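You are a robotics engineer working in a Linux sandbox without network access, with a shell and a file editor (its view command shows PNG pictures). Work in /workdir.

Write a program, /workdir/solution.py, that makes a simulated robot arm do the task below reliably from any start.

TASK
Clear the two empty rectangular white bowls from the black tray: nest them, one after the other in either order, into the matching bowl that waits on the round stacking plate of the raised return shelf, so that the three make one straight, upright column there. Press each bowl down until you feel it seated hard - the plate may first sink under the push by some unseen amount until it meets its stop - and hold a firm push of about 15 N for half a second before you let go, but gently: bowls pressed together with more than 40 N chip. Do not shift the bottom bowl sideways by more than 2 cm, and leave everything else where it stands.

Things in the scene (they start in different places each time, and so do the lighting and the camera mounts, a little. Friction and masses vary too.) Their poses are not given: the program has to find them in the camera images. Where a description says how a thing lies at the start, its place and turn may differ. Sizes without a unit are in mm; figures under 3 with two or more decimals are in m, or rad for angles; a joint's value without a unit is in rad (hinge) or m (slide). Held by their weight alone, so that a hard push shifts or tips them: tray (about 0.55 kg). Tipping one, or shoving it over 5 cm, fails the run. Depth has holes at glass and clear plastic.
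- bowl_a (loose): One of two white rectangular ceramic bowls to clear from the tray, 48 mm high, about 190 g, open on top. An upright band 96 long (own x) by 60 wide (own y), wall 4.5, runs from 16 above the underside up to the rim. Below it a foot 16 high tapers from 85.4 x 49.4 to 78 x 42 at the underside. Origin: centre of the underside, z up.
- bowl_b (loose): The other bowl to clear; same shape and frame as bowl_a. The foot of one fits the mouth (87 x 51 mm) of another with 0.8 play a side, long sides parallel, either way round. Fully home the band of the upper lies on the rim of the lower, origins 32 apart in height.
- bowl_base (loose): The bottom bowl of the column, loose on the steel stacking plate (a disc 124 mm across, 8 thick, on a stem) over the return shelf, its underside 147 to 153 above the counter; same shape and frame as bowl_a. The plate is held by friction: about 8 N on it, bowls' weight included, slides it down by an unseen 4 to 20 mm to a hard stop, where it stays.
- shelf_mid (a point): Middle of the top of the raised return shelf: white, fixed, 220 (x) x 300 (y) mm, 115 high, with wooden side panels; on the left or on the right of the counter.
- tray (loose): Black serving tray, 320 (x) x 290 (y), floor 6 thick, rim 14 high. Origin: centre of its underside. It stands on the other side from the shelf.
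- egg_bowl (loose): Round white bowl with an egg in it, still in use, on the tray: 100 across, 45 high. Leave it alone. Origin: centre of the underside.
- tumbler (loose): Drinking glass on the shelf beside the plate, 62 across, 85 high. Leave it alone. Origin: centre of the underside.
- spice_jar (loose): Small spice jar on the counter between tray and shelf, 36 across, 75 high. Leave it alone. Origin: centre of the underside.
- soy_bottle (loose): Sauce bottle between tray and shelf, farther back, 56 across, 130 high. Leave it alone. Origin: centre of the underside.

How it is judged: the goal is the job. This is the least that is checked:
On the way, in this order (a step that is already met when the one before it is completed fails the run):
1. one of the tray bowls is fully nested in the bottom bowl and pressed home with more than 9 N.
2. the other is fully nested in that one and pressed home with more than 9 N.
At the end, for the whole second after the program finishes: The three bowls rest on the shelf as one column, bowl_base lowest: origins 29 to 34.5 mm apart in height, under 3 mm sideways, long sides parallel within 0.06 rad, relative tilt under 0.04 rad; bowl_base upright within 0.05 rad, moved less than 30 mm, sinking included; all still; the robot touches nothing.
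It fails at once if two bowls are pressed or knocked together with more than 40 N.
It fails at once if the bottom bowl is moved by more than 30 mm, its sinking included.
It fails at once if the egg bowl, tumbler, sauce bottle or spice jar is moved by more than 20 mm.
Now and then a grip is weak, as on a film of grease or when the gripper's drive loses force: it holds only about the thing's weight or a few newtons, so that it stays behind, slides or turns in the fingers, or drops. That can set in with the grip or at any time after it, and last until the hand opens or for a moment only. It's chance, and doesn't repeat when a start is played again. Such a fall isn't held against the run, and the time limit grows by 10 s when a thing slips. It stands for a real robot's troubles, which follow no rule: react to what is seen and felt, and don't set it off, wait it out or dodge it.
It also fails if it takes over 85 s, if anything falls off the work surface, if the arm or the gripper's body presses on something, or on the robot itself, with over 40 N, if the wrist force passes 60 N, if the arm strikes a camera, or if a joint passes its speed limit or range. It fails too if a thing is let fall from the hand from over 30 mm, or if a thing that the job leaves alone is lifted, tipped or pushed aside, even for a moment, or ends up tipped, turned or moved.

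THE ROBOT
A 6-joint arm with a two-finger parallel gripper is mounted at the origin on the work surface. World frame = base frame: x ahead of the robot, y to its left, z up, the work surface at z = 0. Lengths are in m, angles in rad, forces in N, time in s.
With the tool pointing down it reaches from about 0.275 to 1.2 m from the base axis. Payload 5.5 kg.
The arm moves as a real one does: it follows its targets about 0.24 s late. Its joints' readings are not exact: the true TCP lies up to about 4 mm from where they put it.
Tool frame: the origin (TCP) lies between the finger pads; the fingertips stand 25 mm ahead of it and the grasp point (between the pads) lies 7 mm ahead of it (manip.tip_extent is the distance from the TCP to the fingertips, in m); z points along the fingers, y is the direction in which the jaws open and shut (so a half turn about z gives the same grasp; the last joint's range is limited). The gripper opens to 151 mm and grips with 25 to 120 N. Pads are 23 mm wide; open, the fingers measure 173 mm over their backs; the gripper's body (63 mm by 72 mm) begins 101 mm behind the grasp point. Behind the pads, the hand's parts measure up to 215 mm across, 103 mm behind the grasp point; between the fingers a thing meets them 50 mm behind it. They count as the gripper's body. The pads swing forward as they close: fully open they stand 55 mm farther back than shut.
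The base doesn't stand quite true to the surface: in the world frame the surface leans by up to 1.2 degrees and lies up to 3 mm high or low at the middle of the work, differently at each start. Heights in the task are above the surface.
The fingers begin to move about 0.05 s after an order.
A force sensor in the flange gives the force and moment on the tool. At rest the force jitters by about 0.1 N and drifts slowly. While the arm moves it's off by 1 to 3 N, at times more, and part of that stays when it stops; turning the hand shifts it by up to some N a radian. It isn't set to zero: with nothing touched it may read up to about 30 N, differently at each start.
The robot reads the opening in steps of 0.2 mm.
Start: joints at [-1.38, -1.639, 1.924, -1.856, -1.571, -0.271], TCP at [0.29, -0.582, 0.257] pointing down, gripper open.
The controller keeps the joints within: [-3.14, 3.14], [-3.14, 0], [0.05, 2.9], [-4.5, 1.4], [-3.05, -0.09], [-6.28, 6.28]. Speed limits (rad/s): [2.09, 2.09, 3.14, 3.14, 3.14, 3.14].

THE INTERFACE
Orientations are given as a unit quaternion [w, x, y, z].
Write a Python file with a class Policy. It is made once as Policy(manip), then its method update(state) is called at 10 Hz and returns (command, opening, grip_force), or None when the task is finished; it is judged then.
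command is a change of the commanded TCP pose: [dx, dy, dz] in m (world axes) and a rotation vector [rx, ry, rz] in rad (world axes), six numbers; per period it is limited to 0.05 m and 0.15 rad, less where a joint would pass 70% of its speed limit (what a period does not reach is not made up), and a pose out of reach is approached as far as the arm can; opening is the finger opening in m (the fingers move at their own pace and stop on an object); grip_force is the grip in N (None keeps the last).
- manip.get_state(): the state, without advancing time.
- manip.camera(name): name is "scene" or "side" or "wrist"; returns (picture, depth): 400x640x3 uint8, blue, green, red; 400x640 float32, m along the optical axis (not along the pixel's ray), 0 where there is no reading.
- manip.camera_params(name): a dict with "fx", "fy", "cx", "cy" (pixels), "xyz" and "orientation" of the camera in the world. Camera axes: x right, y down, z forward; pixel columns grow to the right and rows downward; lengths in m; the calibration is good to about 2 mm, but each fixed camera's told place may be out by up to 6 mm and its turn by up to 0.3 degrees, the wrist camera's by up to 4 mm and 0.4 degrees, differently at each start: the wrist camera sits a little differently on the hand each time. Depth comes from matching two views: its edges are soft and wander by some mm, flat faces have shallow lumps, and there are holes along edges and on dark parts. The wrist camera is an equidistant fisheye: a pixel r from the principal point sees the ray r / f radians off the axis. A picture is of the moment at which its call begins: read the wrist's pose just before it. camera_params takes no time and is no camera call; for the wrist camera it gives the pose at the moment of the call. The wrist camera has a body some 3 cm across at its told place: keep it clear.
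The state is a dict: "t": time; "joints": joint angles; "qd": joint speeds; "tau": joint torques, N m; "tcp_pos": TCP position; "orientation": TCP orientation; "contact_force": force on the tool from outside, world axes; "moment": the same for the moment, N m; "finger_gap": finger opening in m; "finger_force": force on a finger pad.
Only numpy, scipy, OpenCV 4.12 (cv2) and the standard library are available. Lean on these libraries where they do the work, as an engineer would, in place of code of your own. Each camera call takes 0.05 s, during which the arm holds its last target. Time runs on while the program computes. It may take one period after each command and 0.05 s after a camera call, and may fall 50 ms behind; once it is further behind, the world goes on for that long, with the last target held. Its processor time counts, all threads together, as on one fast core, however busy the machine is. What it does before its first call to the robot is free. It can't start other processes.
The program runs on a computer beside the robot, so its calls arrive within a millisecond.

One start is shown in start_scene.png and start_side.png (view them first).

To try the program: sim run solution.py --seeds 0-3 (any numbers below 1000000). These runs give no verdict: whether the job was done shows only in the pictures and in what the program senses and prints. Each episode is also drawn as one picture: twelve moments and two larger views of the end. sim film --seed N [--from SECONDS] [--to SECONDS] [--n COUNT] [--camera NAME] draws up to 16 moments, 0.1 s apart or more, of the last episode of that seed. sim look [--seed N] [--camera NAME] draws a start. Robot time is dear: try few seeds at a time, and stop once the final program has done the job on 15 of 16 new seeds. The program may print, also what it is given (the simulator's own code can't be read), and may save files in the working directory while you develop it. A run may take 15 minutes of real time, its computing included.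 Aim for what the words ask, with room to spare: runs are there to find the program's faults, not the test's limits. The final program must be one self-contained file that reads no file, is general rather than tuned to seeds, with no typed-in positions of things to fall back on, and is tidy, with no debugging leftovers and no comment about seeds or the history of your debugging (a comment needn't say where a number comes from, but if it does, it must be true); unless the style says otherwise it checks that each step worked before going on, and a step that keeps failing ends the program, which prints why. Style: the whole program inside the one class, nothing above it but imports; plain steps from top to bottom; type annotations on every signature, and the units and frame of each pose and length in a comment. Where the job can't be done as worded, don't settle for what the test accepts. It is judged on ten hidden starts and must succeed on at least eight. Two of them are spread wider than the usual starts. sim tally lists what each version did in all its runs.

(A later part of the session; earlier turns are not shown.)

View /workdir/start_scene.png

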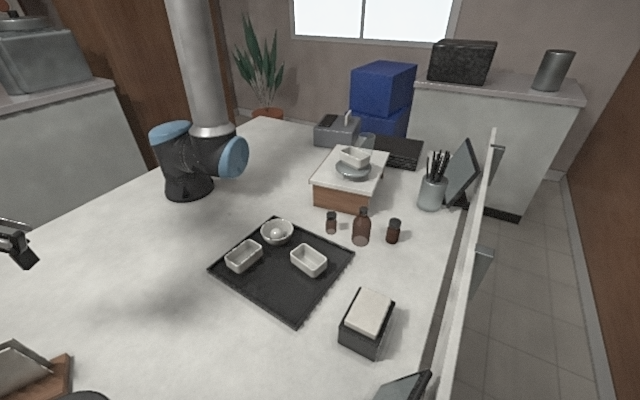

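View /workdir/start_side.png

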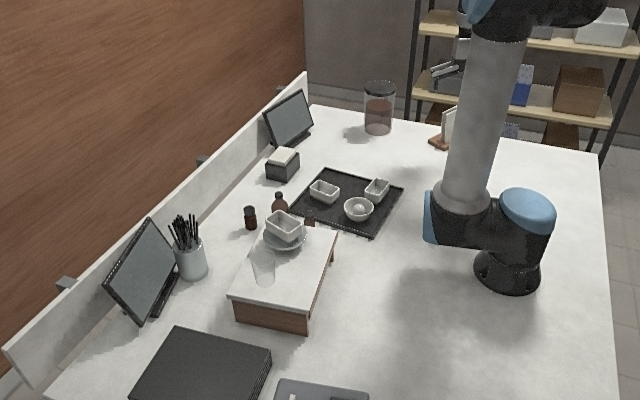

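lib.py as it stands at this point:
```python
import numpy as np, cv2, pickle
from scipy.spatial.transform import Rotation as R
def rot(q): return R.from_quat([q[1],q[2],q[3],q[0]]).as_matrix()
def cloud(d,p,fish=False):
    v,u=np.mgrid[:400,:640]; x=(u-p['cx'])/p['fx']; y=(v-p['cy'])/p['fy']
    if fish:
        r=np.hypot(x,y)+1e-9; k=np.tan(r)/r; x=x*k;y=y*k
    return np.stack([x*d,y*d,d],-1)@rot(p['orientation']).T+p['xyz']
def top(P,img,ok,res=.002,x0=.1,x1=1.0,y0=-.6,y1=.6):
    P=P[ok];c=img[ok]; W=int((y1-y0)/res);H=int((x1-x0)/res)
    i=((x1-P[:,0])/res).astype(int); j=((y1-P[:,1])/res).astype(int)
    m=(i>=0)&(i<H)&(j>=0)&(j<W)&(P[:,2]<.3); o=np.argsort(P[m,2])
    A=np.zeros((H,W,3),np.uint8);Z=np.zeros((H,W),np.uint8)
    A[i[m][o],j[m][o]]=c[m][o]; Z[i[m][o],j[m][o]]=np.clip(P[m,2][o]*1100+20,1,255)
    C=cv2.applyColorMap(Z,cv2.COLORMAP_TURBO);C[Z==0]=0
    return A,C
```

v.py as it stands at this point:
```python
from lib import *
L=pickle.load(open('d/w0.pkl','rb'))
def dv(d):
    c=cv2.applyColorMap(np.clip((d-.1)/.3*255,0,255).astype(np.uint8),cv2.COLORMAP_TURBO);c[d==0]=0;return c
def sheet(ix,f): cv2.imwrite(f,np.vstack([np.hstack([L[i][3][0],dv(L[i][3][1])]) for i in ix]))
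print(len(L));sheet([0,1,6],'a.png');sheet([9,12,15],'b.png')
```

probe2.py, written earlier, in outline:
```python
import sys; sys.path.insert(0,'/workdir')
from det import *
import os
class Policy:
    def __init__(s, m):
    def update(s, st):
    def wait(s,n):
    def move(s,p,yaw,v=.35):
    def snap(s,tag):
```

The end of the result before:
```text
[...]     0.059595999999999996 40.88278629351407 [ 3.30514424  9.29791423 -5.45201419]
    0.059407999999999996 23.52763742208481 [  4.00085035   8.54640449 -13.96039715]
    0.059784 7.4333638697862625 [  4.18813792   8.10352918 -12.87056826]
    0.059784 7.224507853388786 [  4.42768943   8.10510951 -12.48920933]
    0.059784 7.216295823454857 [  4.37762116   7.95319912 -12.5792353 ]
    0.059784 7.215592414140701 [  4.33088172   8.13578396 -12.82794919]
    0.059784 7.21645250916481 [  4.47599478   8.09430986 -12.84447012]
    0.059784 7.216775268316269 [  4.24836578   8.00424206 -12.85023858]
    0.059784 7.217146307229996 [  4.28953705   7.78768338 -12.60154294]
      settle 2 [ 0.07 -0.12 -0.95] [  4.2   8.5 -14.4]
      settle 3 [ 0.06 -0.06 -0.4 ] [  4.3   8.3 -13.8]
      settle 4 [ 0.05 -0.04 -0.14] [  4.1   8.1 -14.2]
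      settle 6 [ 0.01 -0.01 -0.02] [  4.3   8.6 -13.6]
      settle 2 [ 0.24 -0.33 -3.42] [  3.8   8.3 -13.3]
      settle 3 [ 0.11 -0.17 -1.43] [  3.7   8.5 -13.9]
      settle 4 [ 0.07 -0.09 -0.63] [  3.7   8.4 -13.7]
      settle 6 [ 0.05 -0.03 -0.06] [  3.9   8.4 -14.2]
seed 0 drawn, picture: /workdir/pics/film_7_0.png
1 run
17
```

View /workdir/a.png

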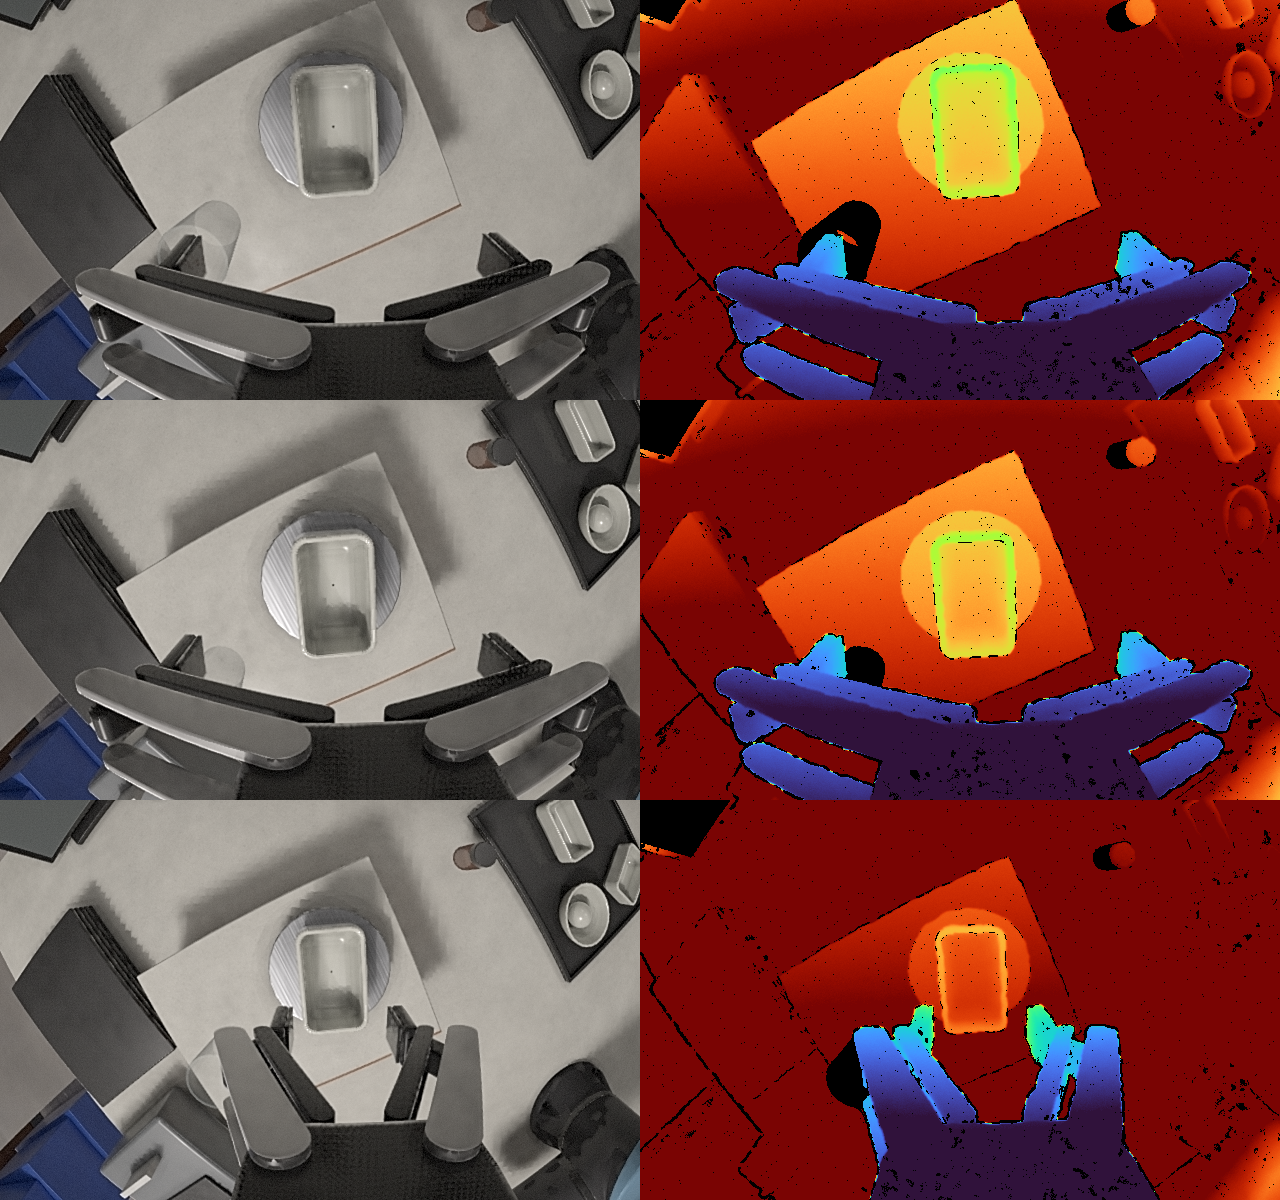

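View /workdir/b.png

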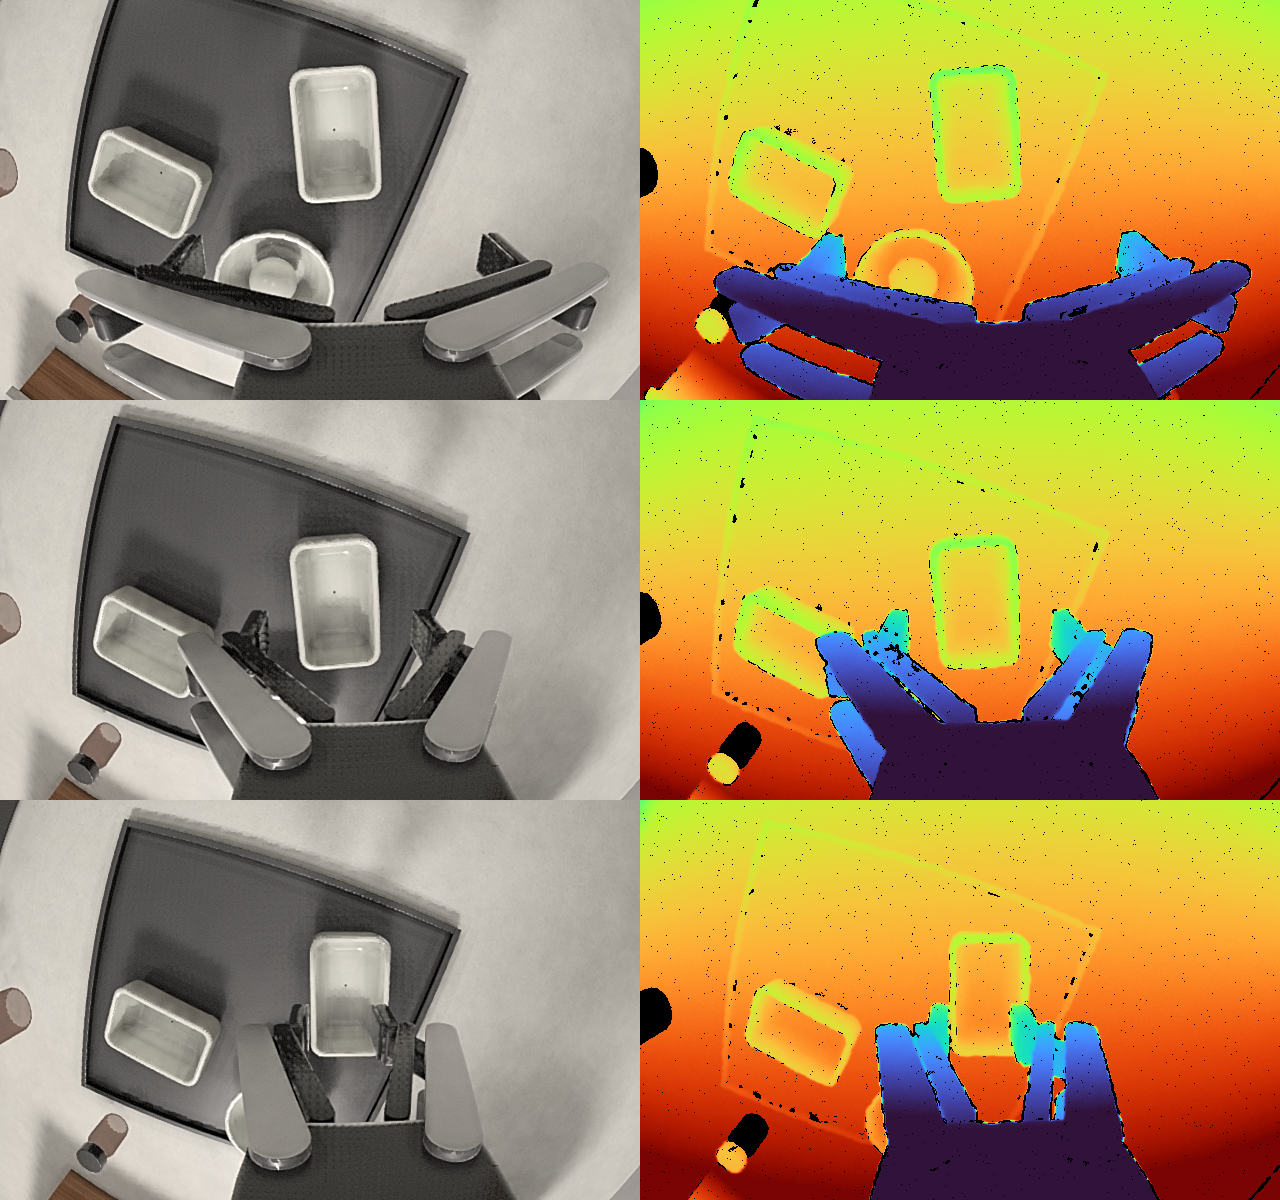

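```bash
cd /workdir; cat > v.py <<'E'
from lib import *
np.set_printoptions(precision=4,suppress=True,linewidth=150)
L=pickle.load(open('d/w0.pkl','rb'))
for tag,st,p,(im,d) in L[2:9]:
    Rt=rot(st['orientation']);P=(cloud(d,p,True)[d>0]-st['tcp_pos'])@Rt
    g=st['finger_gap']
    m=(abs(P[:,0])<.02)&(abs(P[:,1])<g/2+.02)&(P[:,2]<.045)&(P[:,2]>-.06)
    Q=P[m]; z=np.percentile(Q[:,2],[95,99,99.7]);T=Q[Q[:,2]>z[0]-.015]
    print(round(g,4),z,[np.percentile(T[T[:,1]*s>0][:,:2],[3,50,97],axis=0).T.ravel() for s in(-1,1) if (T[:,1]*s>0).any()])
print((p['xyz']-st['tcp_pos'])@Rt, Rt.T@rot(p['orientation']))
ims=[]
for i in (1,12,13,14):
    tag,st,p,(im,d)=L[i];t,z=tag
    P=cloud(d,p,True)[d>0]-[t[0],t[1],z];Rt=rot(st['orientation'])*[1,-1,-1];P=P@Rt
    P=P[(abs(P[:,0])<.07)&(abs(P[:,1])<.06)&(abs(P[:,2])<.07)]
    A=np.zeros((450,1600,3),np.uint8)
    for k,(Q,a,b) in enumerate(((P[abs(P[:,1])<.012],0,2),(P[abs(P[:,0]-.025)<.008],1,2),(P[P[:,2]>-.008],0,1))):
        u=(Q[:,a]*4000+270+k*530).astype(int);v=(-Q[:,b]*4000+(150 if k<2 else 225)).astype(int);m=(u>=0)&(u<1600)&(v>=0)&(v<450);A[v[m],u[m]]=255
    ims.append(A)
cv2.imwrite('a.png',np.vstack(ims))
cv2.imwrite('b.png',np.hstack([cv2.resize(L[i][3][0][100:330,240:440],None,fx=3,fy=3) for i in (1,13,14)]))
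E
python3 v.py
```

View /workdir/a.png

View /workdir/b.png

```text
0.15 [-0.0305 -0.0168  0.0019] [array([-0.0099,  0.0049,  0.0113, -0.087 , -0.0744, -0.0735]), array([-0.0103,  0.0045,  0.0118,  0.0748,  0.0759,  0.0853])]
0.1199 [-0.0082  0.0051  0.023 ] [array([-0.0096,  0.0053,  0.0116, -0.0688, -0.0597, -0.0585]), array([-0.0129,  0.0039,  0.0117,  0.0599,  0.0607,  0.0709])]
0.0961 [0.0012 0.0154 0.0267] [array([-0.0108,  0.0092,  0.0121, -0.0588, -0.0492, -0.047 ]), array([-0.0121,  0.0048,  0.0119,  0.0479,  0.0489,  0.0592])]
0.0801 [0.006  0.0208 0.0309] [array([-0.0117,  0.01  ,  0.0123, -0.0515, -0.0421, -0.0389]), array([-0.0116,  0.0059,  0.0121,  0.0403,  0.0412,  0.0531])]
0.06 [0.0104 0.0268 0.0385] [array([-0.0131,  0.0104,  0.0121, -0.0416, -0.0323, -0.0295]), array([-0.0135,  0.0063,  0.0123,  0.0305,  0.0314,  0.0419])]
0.0301 [0.0128 0.0291 0.0354] [array([-0.0106,  0.0106,  0.0124, -0.0276, -0.0196, -0.0147]), array([-0.0125,  0.0096,  0.0121,  0.0151,  0.017 ,  0.0279])]
-0.0 [0.0109 0.0224 0.0317] [array([ 0.0044,  0.011 ,  0.0121, -0.0101, -0.0047, -0.0003]), array([0.0016, 0.011 , 0.0118, 0.0003, 0.0053, 0.0154])]
[ 0.0823 -0.0114 -0.1972] [[-0.0004 -0.9535 -0.3014]
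 [ 1.     -0.0002 -0.0006]
 [ 0.0005 -0.3014  0.9535]]
```

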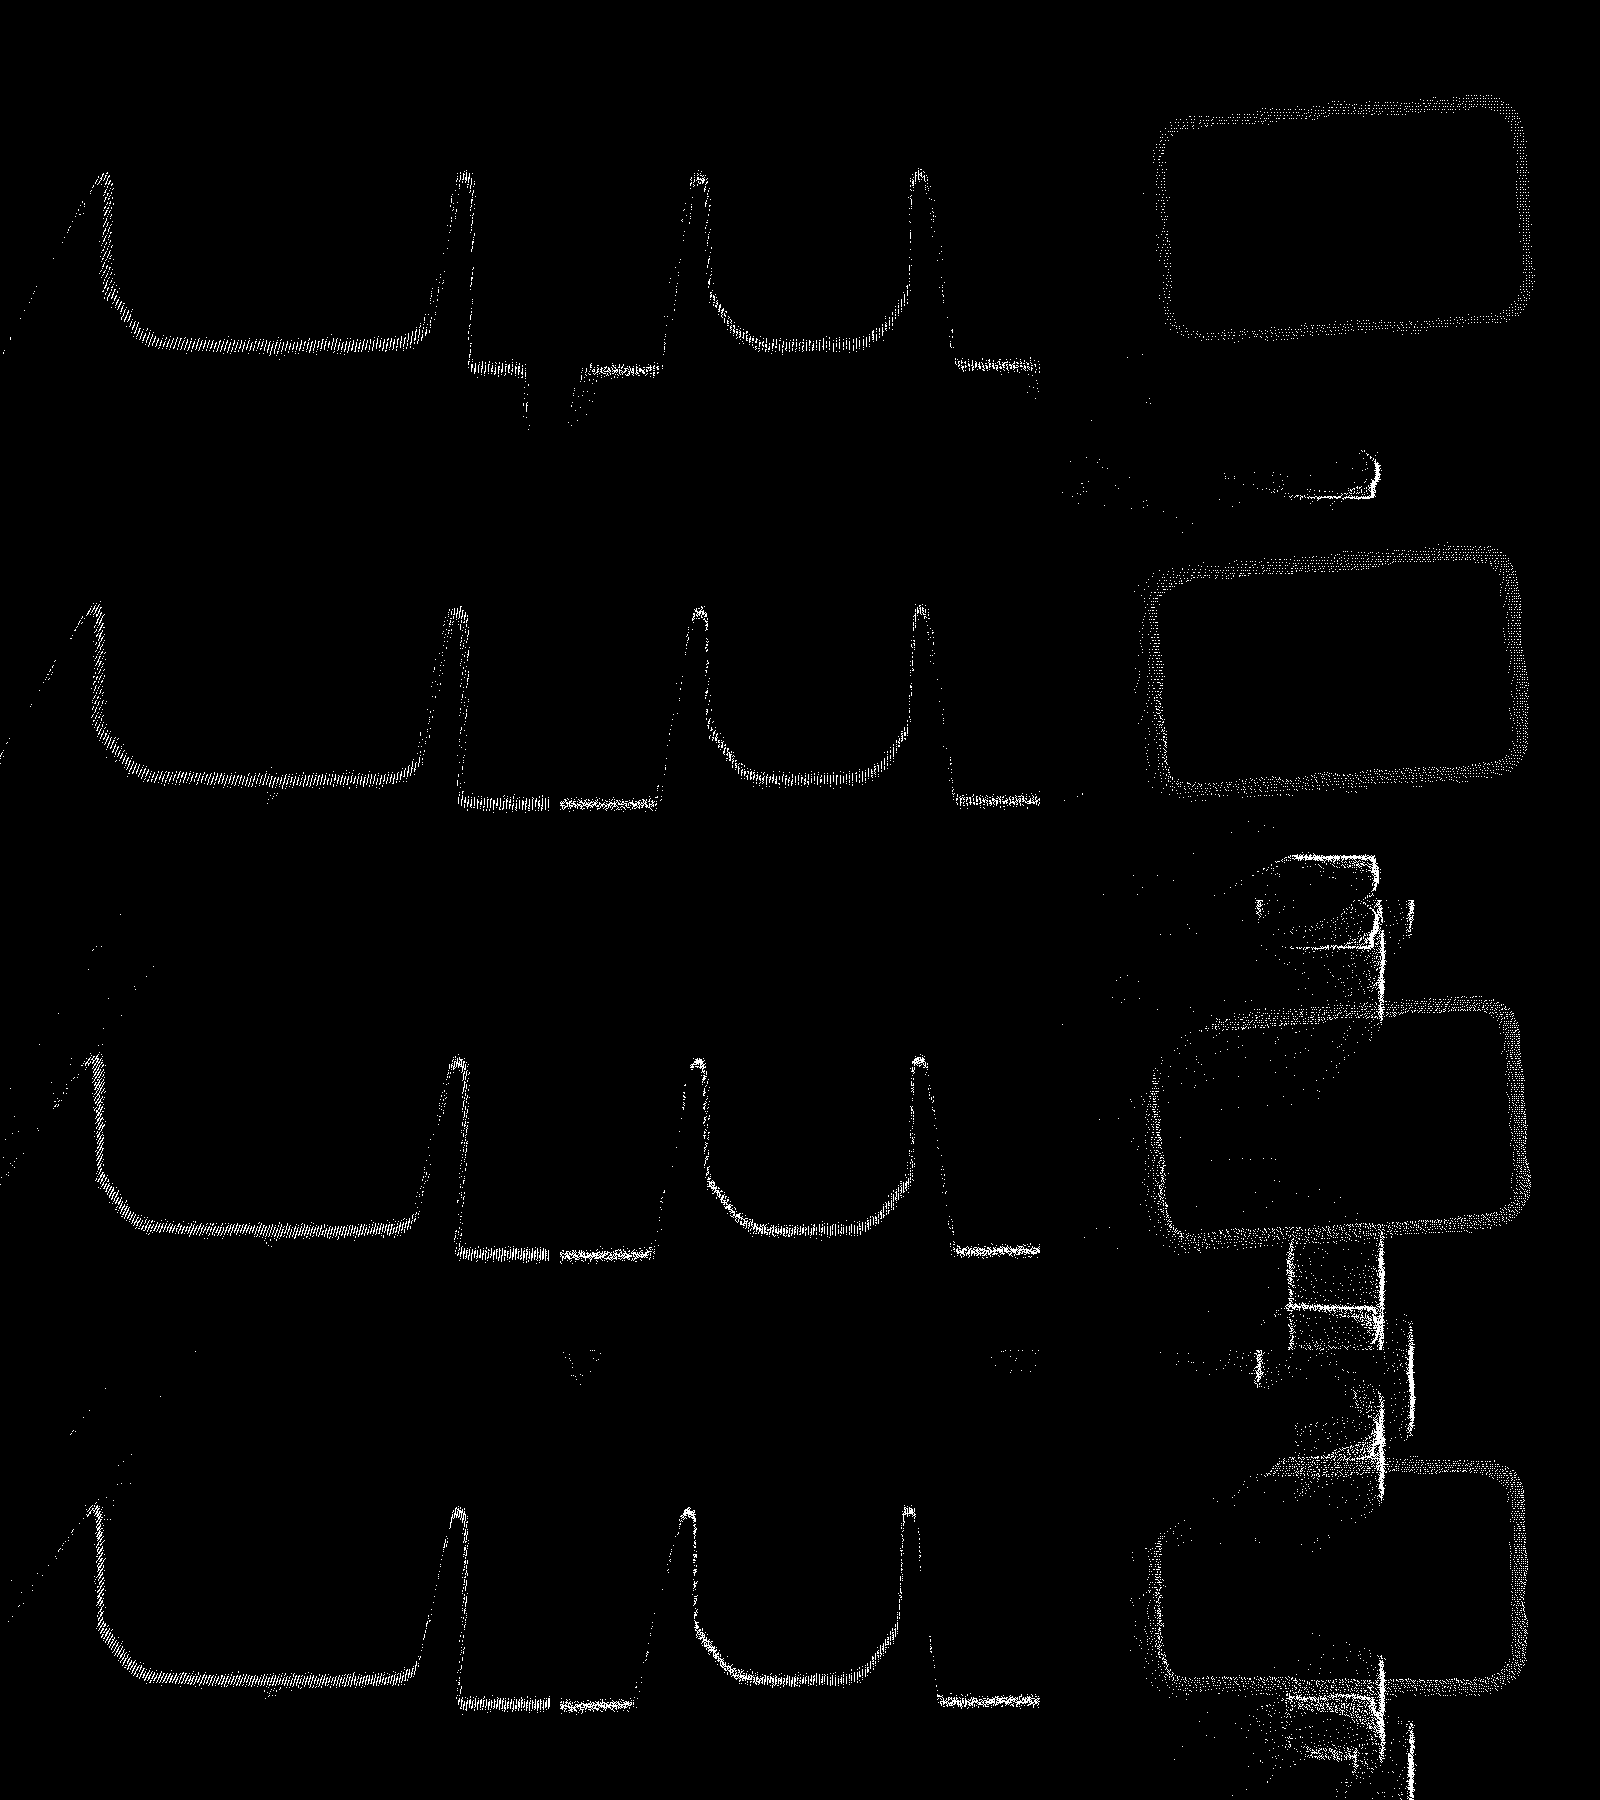

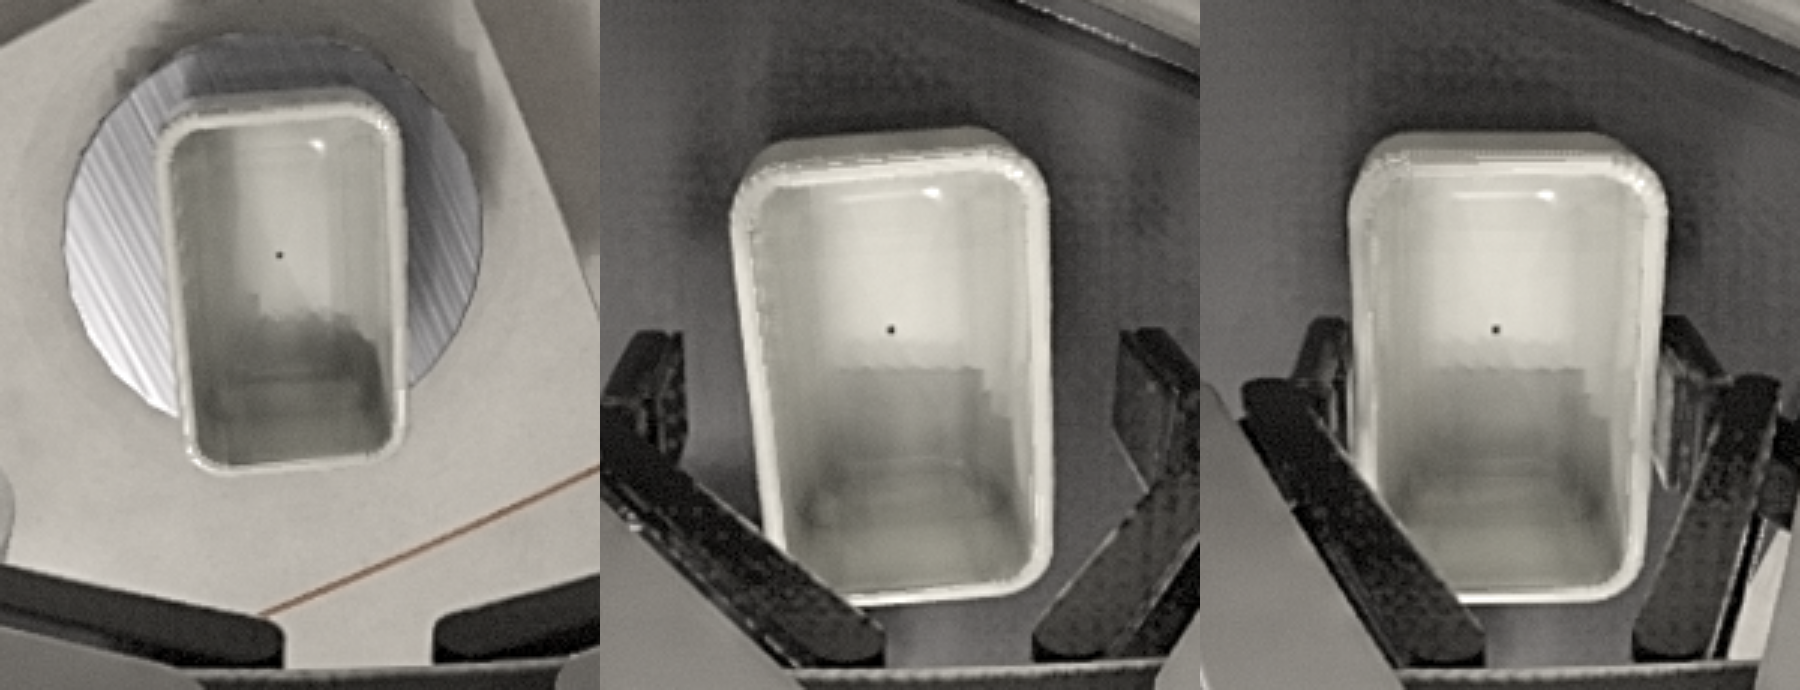

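```bash
cd /workdir; cat > v.py <<'E'
from lib import *
from scipy.optimize import least_squares
import time
np.set_printoptions(precision=2,suppress=True,linewidth=150)
L=pickle.load(open('d/w0.pkl','rb'))
def ring(x,y,rad=.008):
    qx,qy=abs(x)-.04575+rad,abs(y)-.02775+rad
    return np.hypot(np.maximum(qx,0),np.maximum(qy,0))+np.minimum(np.maximum(qx,qy),0)-rad
def fit(P,T,rad=.008):
    for reach in(.012,.005,.003):
        Q=(P-T[:3,3])@T[:3,:3]
        r=ring(Q[:,0],Q[:,1],rad)
        W=Q[(abs(r)<reach+.002)&(Q[:,2]<reach)&(Q[:,2]>-.024)&((r<.003)|(Q[:,2]>-reach-.002))]
        F=Q[(abs(Q[:,0])<.026)&(abs(Q[:,1])<.009)&(abs(Q[:,2]+.0425)<reach+.004)]
        W=W[::len(W)//1200+1];F=F[::len(F)//300+1]
        def res(v):
            M=R.from_rotvec(v[3:]).as_matrix();w=(W-v[:3])@M;f=(F-v[:3])@M
            return np.r_[np.hypot(ring(w[:,0],w[:,1],rad),np.maximum(w[:,2]+.00225,0))-.00225,f[:,2]+.0425]
        s=least_squares(res,np.zeros(6),loss='cauchy',f_scale=reach/4,x_scale=[1,1,1,25,25,25],max_nfev=12)
        D=np.eye(4);D[:3,:3]=R.from_rotvec(s.x[3:]).as_matrix();D[:3,3]=s.x[:3];T=T@D
    return T,np.median(abs(s.fun)),np.median(s.fun[len(W):]),np.median(s.fun[:len(W)])
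for i in (0,1,2,3,6,9,10,11,12,13,14,15,16):
    tag,st,p,(im,d)=L[i]
    if tag[0] is not 'op': t,z=tag
    P=cloud(d,p,True)[d>0];T=np.eye(4);T[:3,3]=t[0],t[1],z;T[:3,:3]=R.from_euler('z',t[2]).as_matrix()
    P=P[np.linalg.norm(P-T[:3,3],axis=1)<.09];t0=time.time()
    T1,*e=fit(P,T);dt=time.time()-t0
    print(i,T1[:3,3]*1e3,R.from_matrix(T1[:3,:3]).as_euler('zyx',True)[0].round(2),T1[:2,2]*57.3,np.array(e)*1e3,round(dt,3),[round(fit(P,T,r)[1]*1e3,2) for r in(.006,.010,.012)])
ims=[]
for tag,st,p,(im,d) in L[2:9]:
    Rt=rot(st['orientation']);P=(cloud(d,p,True)[d>0]-st['tcp_pos'])@Rt
    Q=P[(abs(P[:,0])<.03)&(P[:,2]<.045)&(P[:,2]>-.06)&(P[:,1]>0)&(P[:,1]<st['finger_gap']/2+.012)]
    A=np.zeros((500,250,3),np.uint8)
    for z in range(-60,50,10): A[z*4+250]=(0,0,200 if z==0 else 70)
    A[(Q[:,2]*4000+250).astype(int),(Q[:,0]*4000+125).astype(int)]=255;ims.append(A)
cv2.imwrite('a.png',np.hstack(ims))
E
python3 -W ignore v.py; python3 -c "import scipy;print(scipy.__version__)"
```

View /workdir/a.png

```text
0 [508.22 275.62 201.4 ] 154.01 [-0.06 -0.83] [ 0.39  0.09 -0.03] 0.025 [np.float64(0.41), np.float64(0.37), np.float64(0.4)]
1 [507.94 275.61 201.27] 153.33 [-0.12 -0.81] [0.41 0.   0.06] 0.016 [np.float64(0.43), np.float64(0.39), np.float64(0.41)]
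2 [507.97 275.64 201.27] 153.49 [-0.06 -0.95] [ 0.41  0.13 -0.03] 0.016 [np.float64(0.45), np.float64(0.41), np.float64(0.43)]
1.16.1
Traceback (most recent call last):
  File "/workdir/v.py", line 25, in <module>
    P=cloud(d,p,True)[d>0];T=np.eye(4);T[:3,3]=t[0],t[1],z;T[:3,:3]=R.from_euler('z',t[2]).as_matrix()
                                       ~^^^^^^
ValueError: could not convert string to float: 'o'
```

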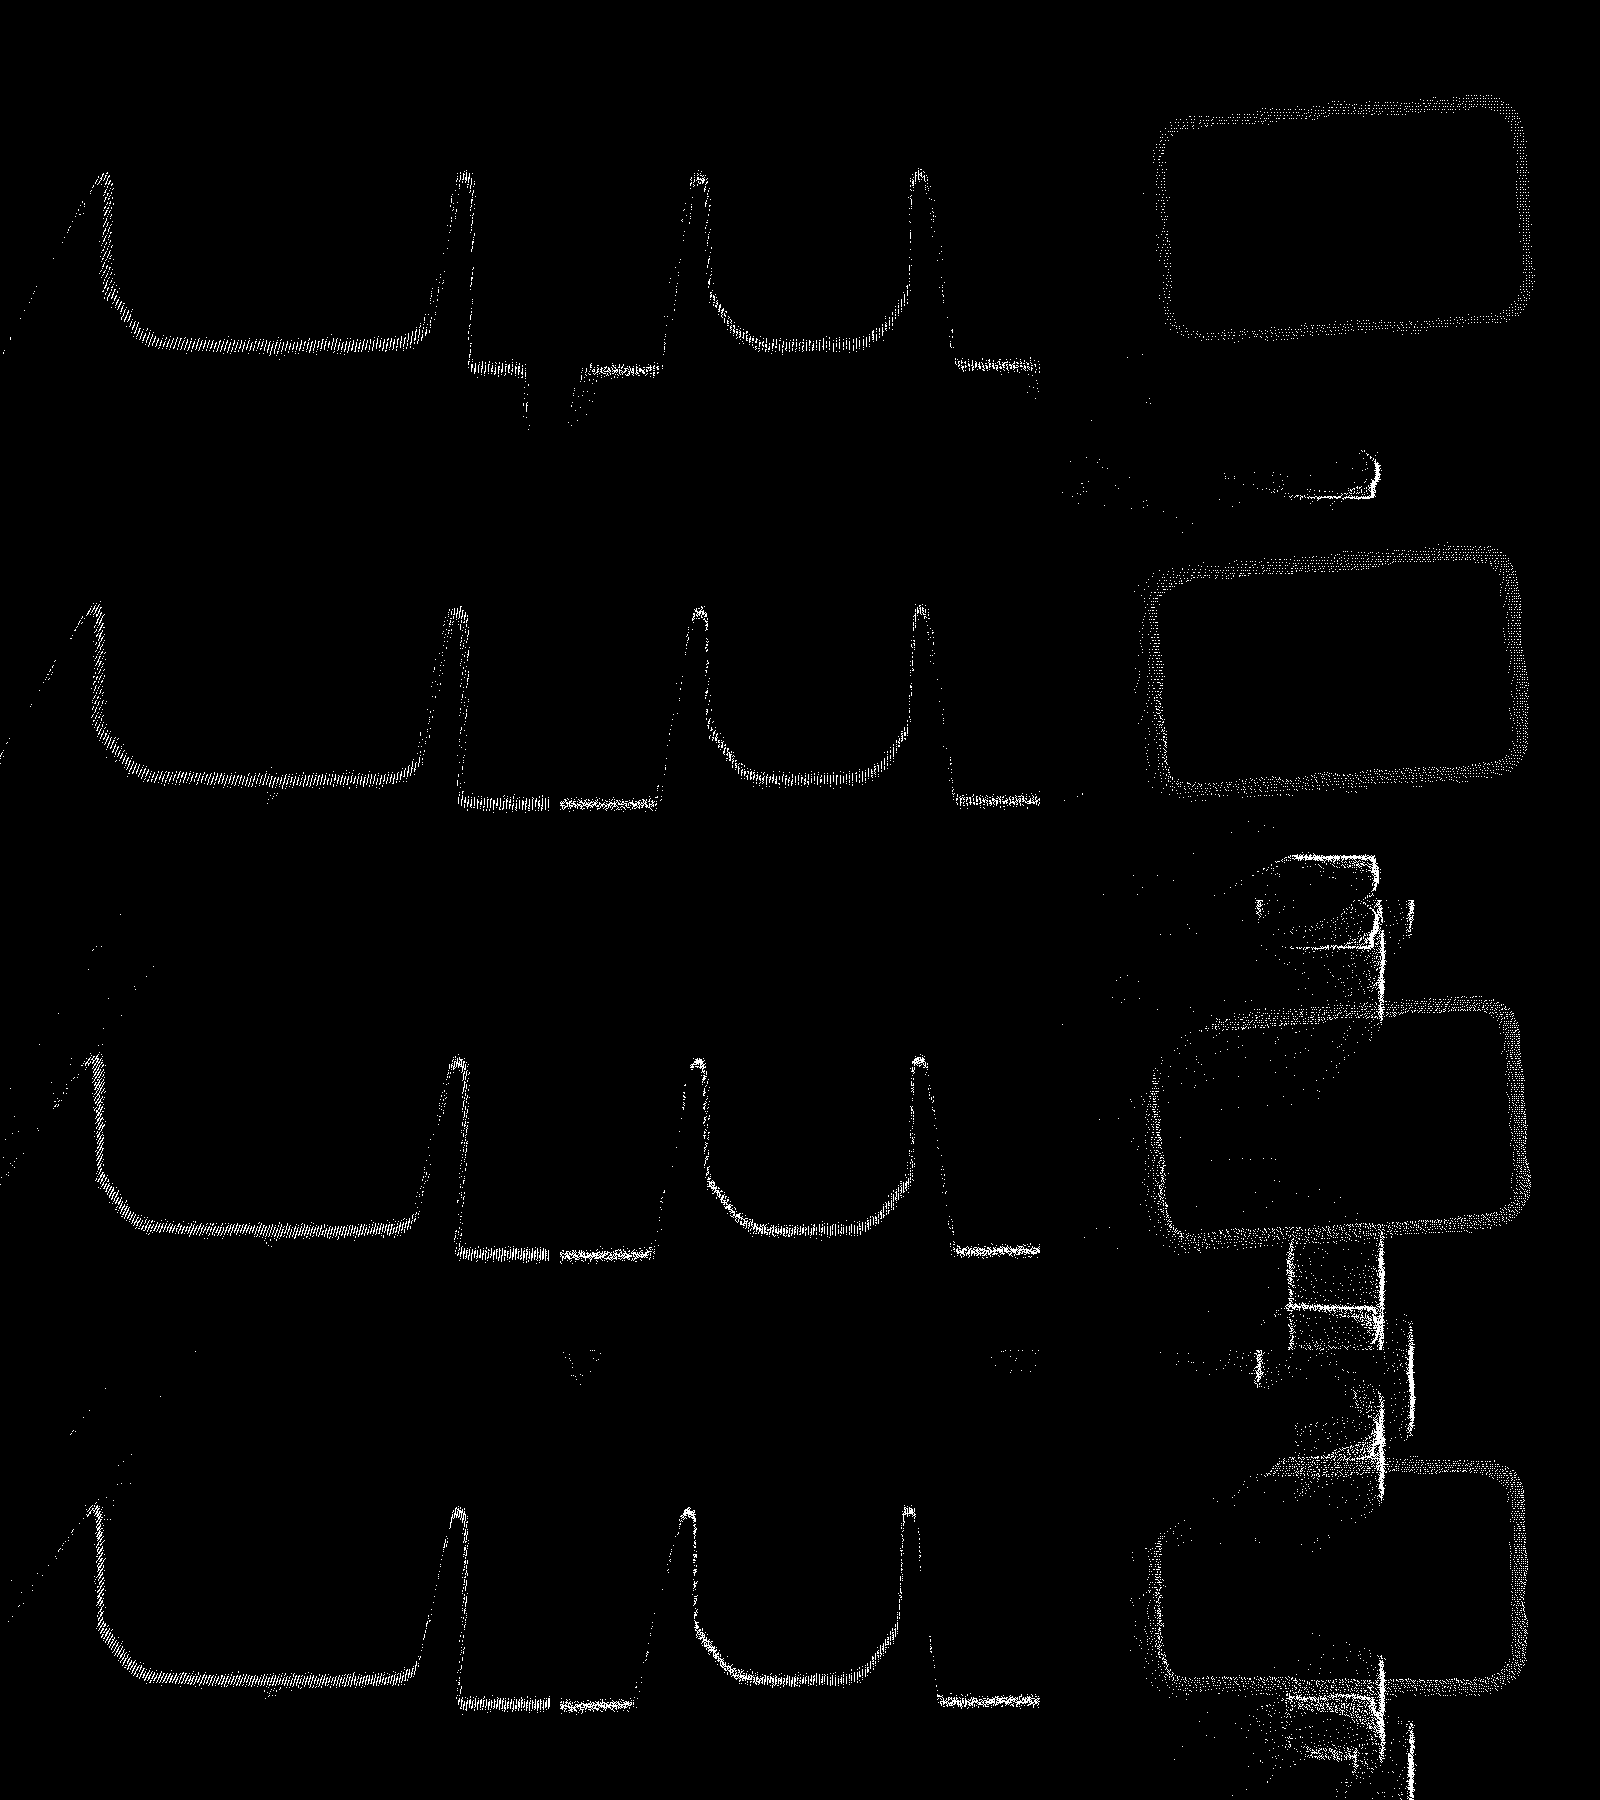

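```bash
cd /workdir; sed -i "s/if tag\[0\] is not 'op'/if not isinstance(tag[0],str)/; s/rad=.008/rad=.010/g" v.py; python3 v.py
```

View /workdir/a.png

```text
0 [508.15 275.63 201.37] 153.95 [-0.24 -0.99] [ 0.37  0.09 -0.06] 0.022 [np.float64(0.41), np.float64(0.37), np.float64(0.4)]
1 [507.9  275.66 201.27] 153.33 [-0.21 -0.79] [0.39 0.04 0.03] 0.017 [np.float64(0.43), np.float64(0.39), np.float64(0.41)]
2 [507.91 275.69 201.19] 153.48 [-0.16 -1.08] [ 0.41  0.13 -0.04] 0.017 [np.float64(0.45), np.float64(0.41), np.float64(0.43)]
3 [507.94 275.67 201.2 ] 153.15 [-0.21 -1.12] [ 0.39  0.07 -0.07] 0.016 [np.float64(0.42), np.float64(0.39), np.float64(0.42)]
6 [507.93 275.57 201.25] 153.49 [-0.09 -0.88] [ 0.41  0.09 -0.06] 0.016 [np.float64(0.43), np.float64(0.41), np.float64(0.44)]
9 [ 386.13 -240.4    55.11] 124.39 [-0.33 -0.68] [ 0.41  0.07 -0.06] 0.017 [np.float64(0.47), np.float64(0.41), np.float64(0.42)]
10 [ 385.97 -240.18   54.89] 123.91 [-0.22 -0.83] [ 0.38 -0.03 -0.01] 0.015 [np.float64(0.43), np.float64(0.38), np.float64(0.42)]
11 [ 386.13 -240.29   54.95] 123.62 [ 0.14 -0.65] [ 0.44 -0.    0.02] 0.016 [np.float64(0.5), np.float64(0.44), np.float64(0.47)]
12 [ 386.03 -240.41   54.85] 123.99 [-0.24 -0.96] [0.38 0.   0.03] 0.016 [np.float64(0.41), np.float64(0.38), np.float64(0.41)]
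13 [ 385.79 -240.58   54.68] 123.92 [-0.23 -0.72] [ 0.38 -0.03 -0.01] 0.018 [np.float64(0.41), np.float64(0.38), np.float64(0.41)]
14 [ 385.08 -241.25   54.69] 119.95 [-0.14 -0.77] [ 0.4  -0.11  0.01] 0.018 [np.float64(0.42), np.float64(0.4), np.float64(0.41)]
15 [ 376.89 -245.69   54.75] 120.36 [ 0.06 -0.54] [ 0.39  0.02 -0.09] 0.019 [np.float64(0.41), np.float64(0.39), np.float64(0.39)]
16 [ 377.58 -246.01   54.83] 119.48 [-0.96 -1.31] [ 0.71  0.2  -0.25] 0.023 [np.float64(0.72), np.float64(0.71), np.float64(0.71)]
```

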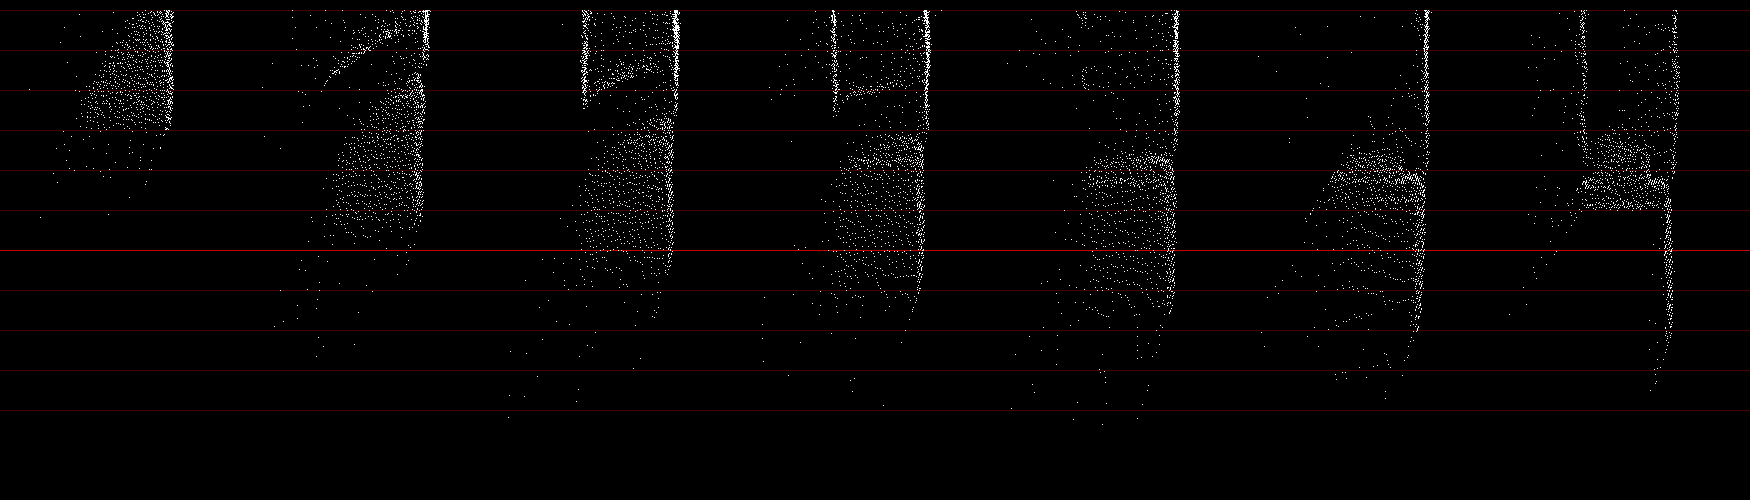

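```bash
cd /workdir; cat > probe3.py <<'E'
import sys; sys.path.insert(0,'/workdir')
from probe2 import *
import probe2
src=open('/workdir/v.py').read(); from scipy.optimize import least_squares
exec(src[src.index('def ring'):src.index('for i in (0,1')])
np.set_printoptions(precision=2,suppress=True,linewidth=150)
class Policy(probe2.Policy):
    def move(s,p,yaw,v=.35,w=5):
        Rt=s.tilt*R.from_euler('z',yaw)*R.from_euler('x',np.pi)
        dp=np.array(p)-s.p; dr=(Rt*s.R.inv()).as_rotvec()
        n=int(max(np.linalg.norm(dp)/v*15,np.linalg.norm(dr)/1.2*15,3))+1
        for k in np.diff((1-np.cos(np.linspace(0,np.pi,n+1)))/2): yield np.r_[dp,dr]*k
        s.p=np.array(p);s.R=Rt
        yield from s.wait(w)
    def see(s,p,y):
        c=s.m.camera_params('wrist');d=s.m.camera('wrist')[1]
        P=cloud(d,c,True)[d>0];T=np.eye(4);T[:3,3]=p;T[:3,:3]=R.from_euler('z',y).as_matrix()
        T,*e=fit(P[np.linalg.norm(P-p,axis=1)<.09],T);print('see',T[:3,3]*1e3,T[:2,2]*57.3,np.array(e)*1e3)
        return T[:3,3],np.arctan2(T[1,0],T[0,0])
    def run(s):
        o={c:(s.m.camera(c),s.m.camera_params(c)) for c in('scene','side')}
        cl,pl=heights(o);k=np.mean(pl,0);s.tilt=R.from_rotvec([k[1],-k[0],0]);s.f=60;s.op=.082
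        a=find(cl,.054,2)[0];b=find(cl,.198,1)[0][0]
        s.p=s.st['tcp_pos'];s.R=R.from_matrix(rot(s.st['orientation']))
        yield from s.move(s.p+[0,0,.06],-1.1,w=0)
        out=[];up=np.array([0,0,1.])
        for t,h in((b,.198),(a[0],.054)):
            az=np.arctan2(t[1],t[0]); y=az+(t[2]-az+np.pi/2)%np.pi-np.pi/2
            p=np.array([t[0],t[1],k@[t[0],t[1],1]+h])
            yield from s.move([t[0],t[1],.3],y,w=0)
            yield from s.move(p+up*.06,y); out.append(s.see(p,y))
        (B,by),(A,ay)=out
        yield from s.move(A-up*.005,ay,.1)
        s.op=.04
        for i in range(6):
            yield np.zeros(6); print(s.st['finger_gap'],s.st['finger_force'],s.st['contact_force'])
        yield from s.move([A[0],A[1],.3],ay,w=0)
        yield from s.move([B[0],B[1],.3],by,w=0)
        yield from s.move(B+up*.055,by)
        H,hy=s.see(s.p+up*.005,by);off=H-s.st['tcp_pos'];print(off*1e3,hy-by)
        f0=s.st['contact_force'];z0=(B+up*.032-off)
        yield from s.move(z0+up*.002,by,.05)
        c=2;n=0
        for i in range(160):
            f=s.st['contact_force']-f0
            print(round(c,2),round((s.st['tcp_pos']-z0)[2]*1e3,2),f,round(s.st['finger_force'],1))
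            if f[2]>11 or n: n+=1
            if n>14:break
            d=0 if n else .25;c-=d
            yield np.r_[0,0,-d/1e3,0,0,0]
        s.p=z0+up*c/1e3
        s.see(s.p+off,by)
        s.op=.082
        for i in range(6):
            yield np.zeros(6); print(s.st['finger_gap'],s.st['finger_force'],s.st['contact_force']-f0)
        p=s.p+off
        yield from s.move(s.p+up*.06,by);s.see(p,by)
E
sim run probe3.py --seeds 1
```

```text
seed 1: ran (27.8 s, 0.45 s of it while the program computed)
  peaks (forces smoothed over 0.04 s; joint_speed as a share of its limit): {'wrist_N': 14.66, 'joint_speed': 0.29}
  printed:
    see [ 645.68 -231.16  195.89] [0.87 0.08] [ 0.39 -0.16  0.05]
    see [509.85 384.58  53.16] [ 0.56 -0.11] [ 0.38 -0.05 -0.04]
    0.07557599999999999 0.0 [ 1.87 -6.69 -3.12]
    0.059784 5.004448257386684 [ 1.29 -8.07  1.13]
    0.05828 65.6991183757782 [ 1.68 -6.79  2.5 ]
    0.05828 65.66781878471375 [ 1.72 -6.97  2.64]
    0.05828 65.66593766212463 [ 1.67 -7.24  2.7 ]
    0.05828 65.66535115242004 [ 1.37 -7.25  2.9 ]
    see [ 647.57 -228.71  255.55] [ 0.89 -0.01] [ 0.4 -0.1 -0.1]
    [2.07 2.29 4.42] 0.0030281560598247603
    2 1.86 [0.14 0.47 0.24] 64.9
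    1.75 1.78 [0.11 0.61 0.2 ] 64.9
    1.5 1.69 [-0.29  0.61  0.37] 64.9
    1.25 1.53 [-0.07  0.48  0.25] 64.9
    1.0 1.29 [0.27 0.61 0.27] 64.9
    0.75 1.05 [-0.01  0.68  0.6 ] 64.9
    0.5 0.82 [-0.04  0.76  0.38] 64.9
    0.25 0.56 [0.16 0.61 0.29] 64.9
    0.0 0.29 [-0.3   0.93  0.29] 64.9
    -0.25 0.12 [-0.31  0.85  2.51] 64.9
    -0.5 0.08 [-0.62  1.25  4.55] 65.2
    -0.75 0.03 [-0.7   1.26  5.84] 65.3
    -1.0 -0.19 [-0.78  1.61  5.39] 65.3
    -1.25 -0.46 [-1.26  1.63  5.52] 65.3
    -1.5 -0.67 [-0.81  1.68  5.46] 65.3
    -1.75 -0.92 [-0.98  1.71  5.91] 65.3
    -2.0 -1.19 [-0.72  1.54  5.68] 65.3
    -2.25 -1.42 [-0.9   1.33  5.8 ] 65.3
    -2.5 -1.71 [-0.89  1.29  5.71] 65.3
    -2.75 -1.97 [-0.62  1.09  5.55] 65.3
    -3.0 -2.2 [-1.3   1.12  5.94] 65.3
    -3.25 -2.43 [-1.36  1.25  5.64] 65.3
    -3.5 -2.7 [-0.82  1.29  5.81] 65.3
    -3.75 -2.96 [-0.88  0.87  5.42] 65.3
    -4.0 -3.21 [-0.85  0.79  5.92] 65.3
    -4.25 -3.47 [-0.84  0.79  5.56] 65.3
    -4.5 -3.71 [-0.84  1.04  5.55] 65.3
    -4.75 -3.97 [-0.89  0.65  5.82] 65.3
    -5.0 -4.23 [-0.96  0.65  5.52] 65.3
    -5.25 -4.45 [-0.51  0.68  5.47] 65.3
    -5.5 -4.7 [-0.96  0.73  5.8 ] 65.3
    -5.75 -4.95 [-0.76  0.62  5.74] 65.3
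    -6.0 -5.22 [-0.99  0.45  5.72] 65.3
    -6.25 -5.47 [-0.83  0.34  5.6 ] 65.3
    -6.5 -5.68 [-1.12  0.64  5.11] 65.3
    -6.75 -5.96 [-0.98  0.84  5.33] 65.3
    -7.0 -6.21 [-1.12  0.62  5.01] 65.3
    -7.25 -6.46 [-1.14  0.84  5.76] 65.3
    -7.5 -6.71 [-1.24  0.68  4.97] 65.3
    -7.75 -6.92 [-1.25  0.46  5.14] 65.3
    -8.0 -7.19 [-0.96  0.76  5.2 ] 65.3
    -8.25 -7.45 [-1.2   0.86  5.38] 65.3
    -8.5 -7.74 [-0.91  0.58  5.74] 65.3
    -8.75 -7.95 [-0.98  0.22  5.51] 65.3
    -9.0 -8.18 [-0.95 -0.01  5.39] 65.3
    -9.25 -8.46 [-0.92  0.44  5.64] 65.3
    -9.5 -8.68 [-0.87  0.27  5.52] 65.3
    -9.75 -8.94 [-0.61  0.57  5.45] 65.3
    -10.0 -9.21 [-0.89  0.55  5.51] 65.3
    -10.25 -9.48 [-0.8   0.76  5.45] 65.3
    -10.5 -9.76 [-1.25  0.6   5.89] 65.3
    -10.75 -9.95 [-1.02  0.54  5.47] 65.3
    -11.0 -10.25 [-1.01  0.54  5.82] 65.3
    -11.25 -10.46 [-0.95  0.77  5.85] 65.3
    -11.5 -10.7 [-0.67  1.01  5.91] 65.3
    -11.75 -10.9 [-0.86  0.59  5.72] 65.3
    -12.0 -11.19 [-0.82  0.85  5.64] 65.3
    -12.25 -11.45 [-0.94  0.54  5.91] 65.3
    -12.5 -11.65 [-0.81  0.82  5.78] 65.3
    -12.75 -11.95 [-1.13  0.98  5.69] 65.3
    -13.0 -12.21 [-1.07  0.81  5.82] 65.3
    -13.25 -12.44 [-1.13  1.13  5.95] 65.3
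    -13.5 -12.71 [-1.17  0.68  5.75] 65.3
    -13.75 -12.97 [-1.12  1.11  5.8 ] 65.3
    -14.0 -13.18 [-0.76  1.06  5.95] 65.3
    -14.25 -13.49 [-1.21  0.95  5.98] 65.3
    -14.5 -13.73 [-1.2   1.18  5.96] 65.3
    -14.75 -13.93 [-0.83  1.35  5.99] 65.3
    -15.0 -14.12 [-0.62  1.53  7.22] 65.5
    -15.25 -14.18 [-1.36  1.69 10.09] 65.7
    -15.5 -14.26 [-2.24  2.42 12.69] 65.9
    -15.5 -14.25 [-2.3   2.65 14.94] 66.1
    -15.5 -14.28 [-2.53  3.02 15.79] 66.3
    -15.5 -14.29 [-2.61  3.02 16.58] 66.3
    -15.5 -14.34 [-2.5   2.75 16.79] 66.3
    -15.5 -14.29 [-2.57  3.24 16.95] 66.3
    -15.5 -14.33 [-2.79  2.66 17.04] 66.3
    -15.5 -14.28 [-2.58  2.98 16.98] 66.3
    -15.5 -14.35 [-2.42  2.84 17.23] 66.3
    -15.5 -14.35 [-2.32  2.96 16.84] 66.3
    -15.5 -14.34 [-2.62  3.11 16.72] 66.3
    -15.5 -14.31 [-2.72  2.95 16.78] 66.3
    -15.5 -14.32 [-2.66  3.01 16.97] 66.3
    -15.5 -14.29 [-2.66  3.08 16.73] 66.3
    -15.5 -14.33 [-2.8   3.18 16.56] 66.3
    see [ 646.22 -231.49  213.56] [ 0.89 -0.09] [ 0.39 -0.11 -0.03]
    0.064672 0.0 [0.1  0.74 2.3 ]
    0.080464 0.0 [0.5  0.71 2.81]
    0.081968 0.0 [0.82 0.89 2.68]
    0.081968 0.0 [0.59 0.47 2.56]
    0.081968 0.0 [0.77 0.75 2.7 ]
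    0.081968 0.0 [0.61 0.84 2.26]
    see [ 646.22 -230.98  213.66] [0.87 0.09] [ 0.42 -0.01 -0.08]
seed 1 drawn, picture: /workdir/pics/film_8_1.png
1 run
```

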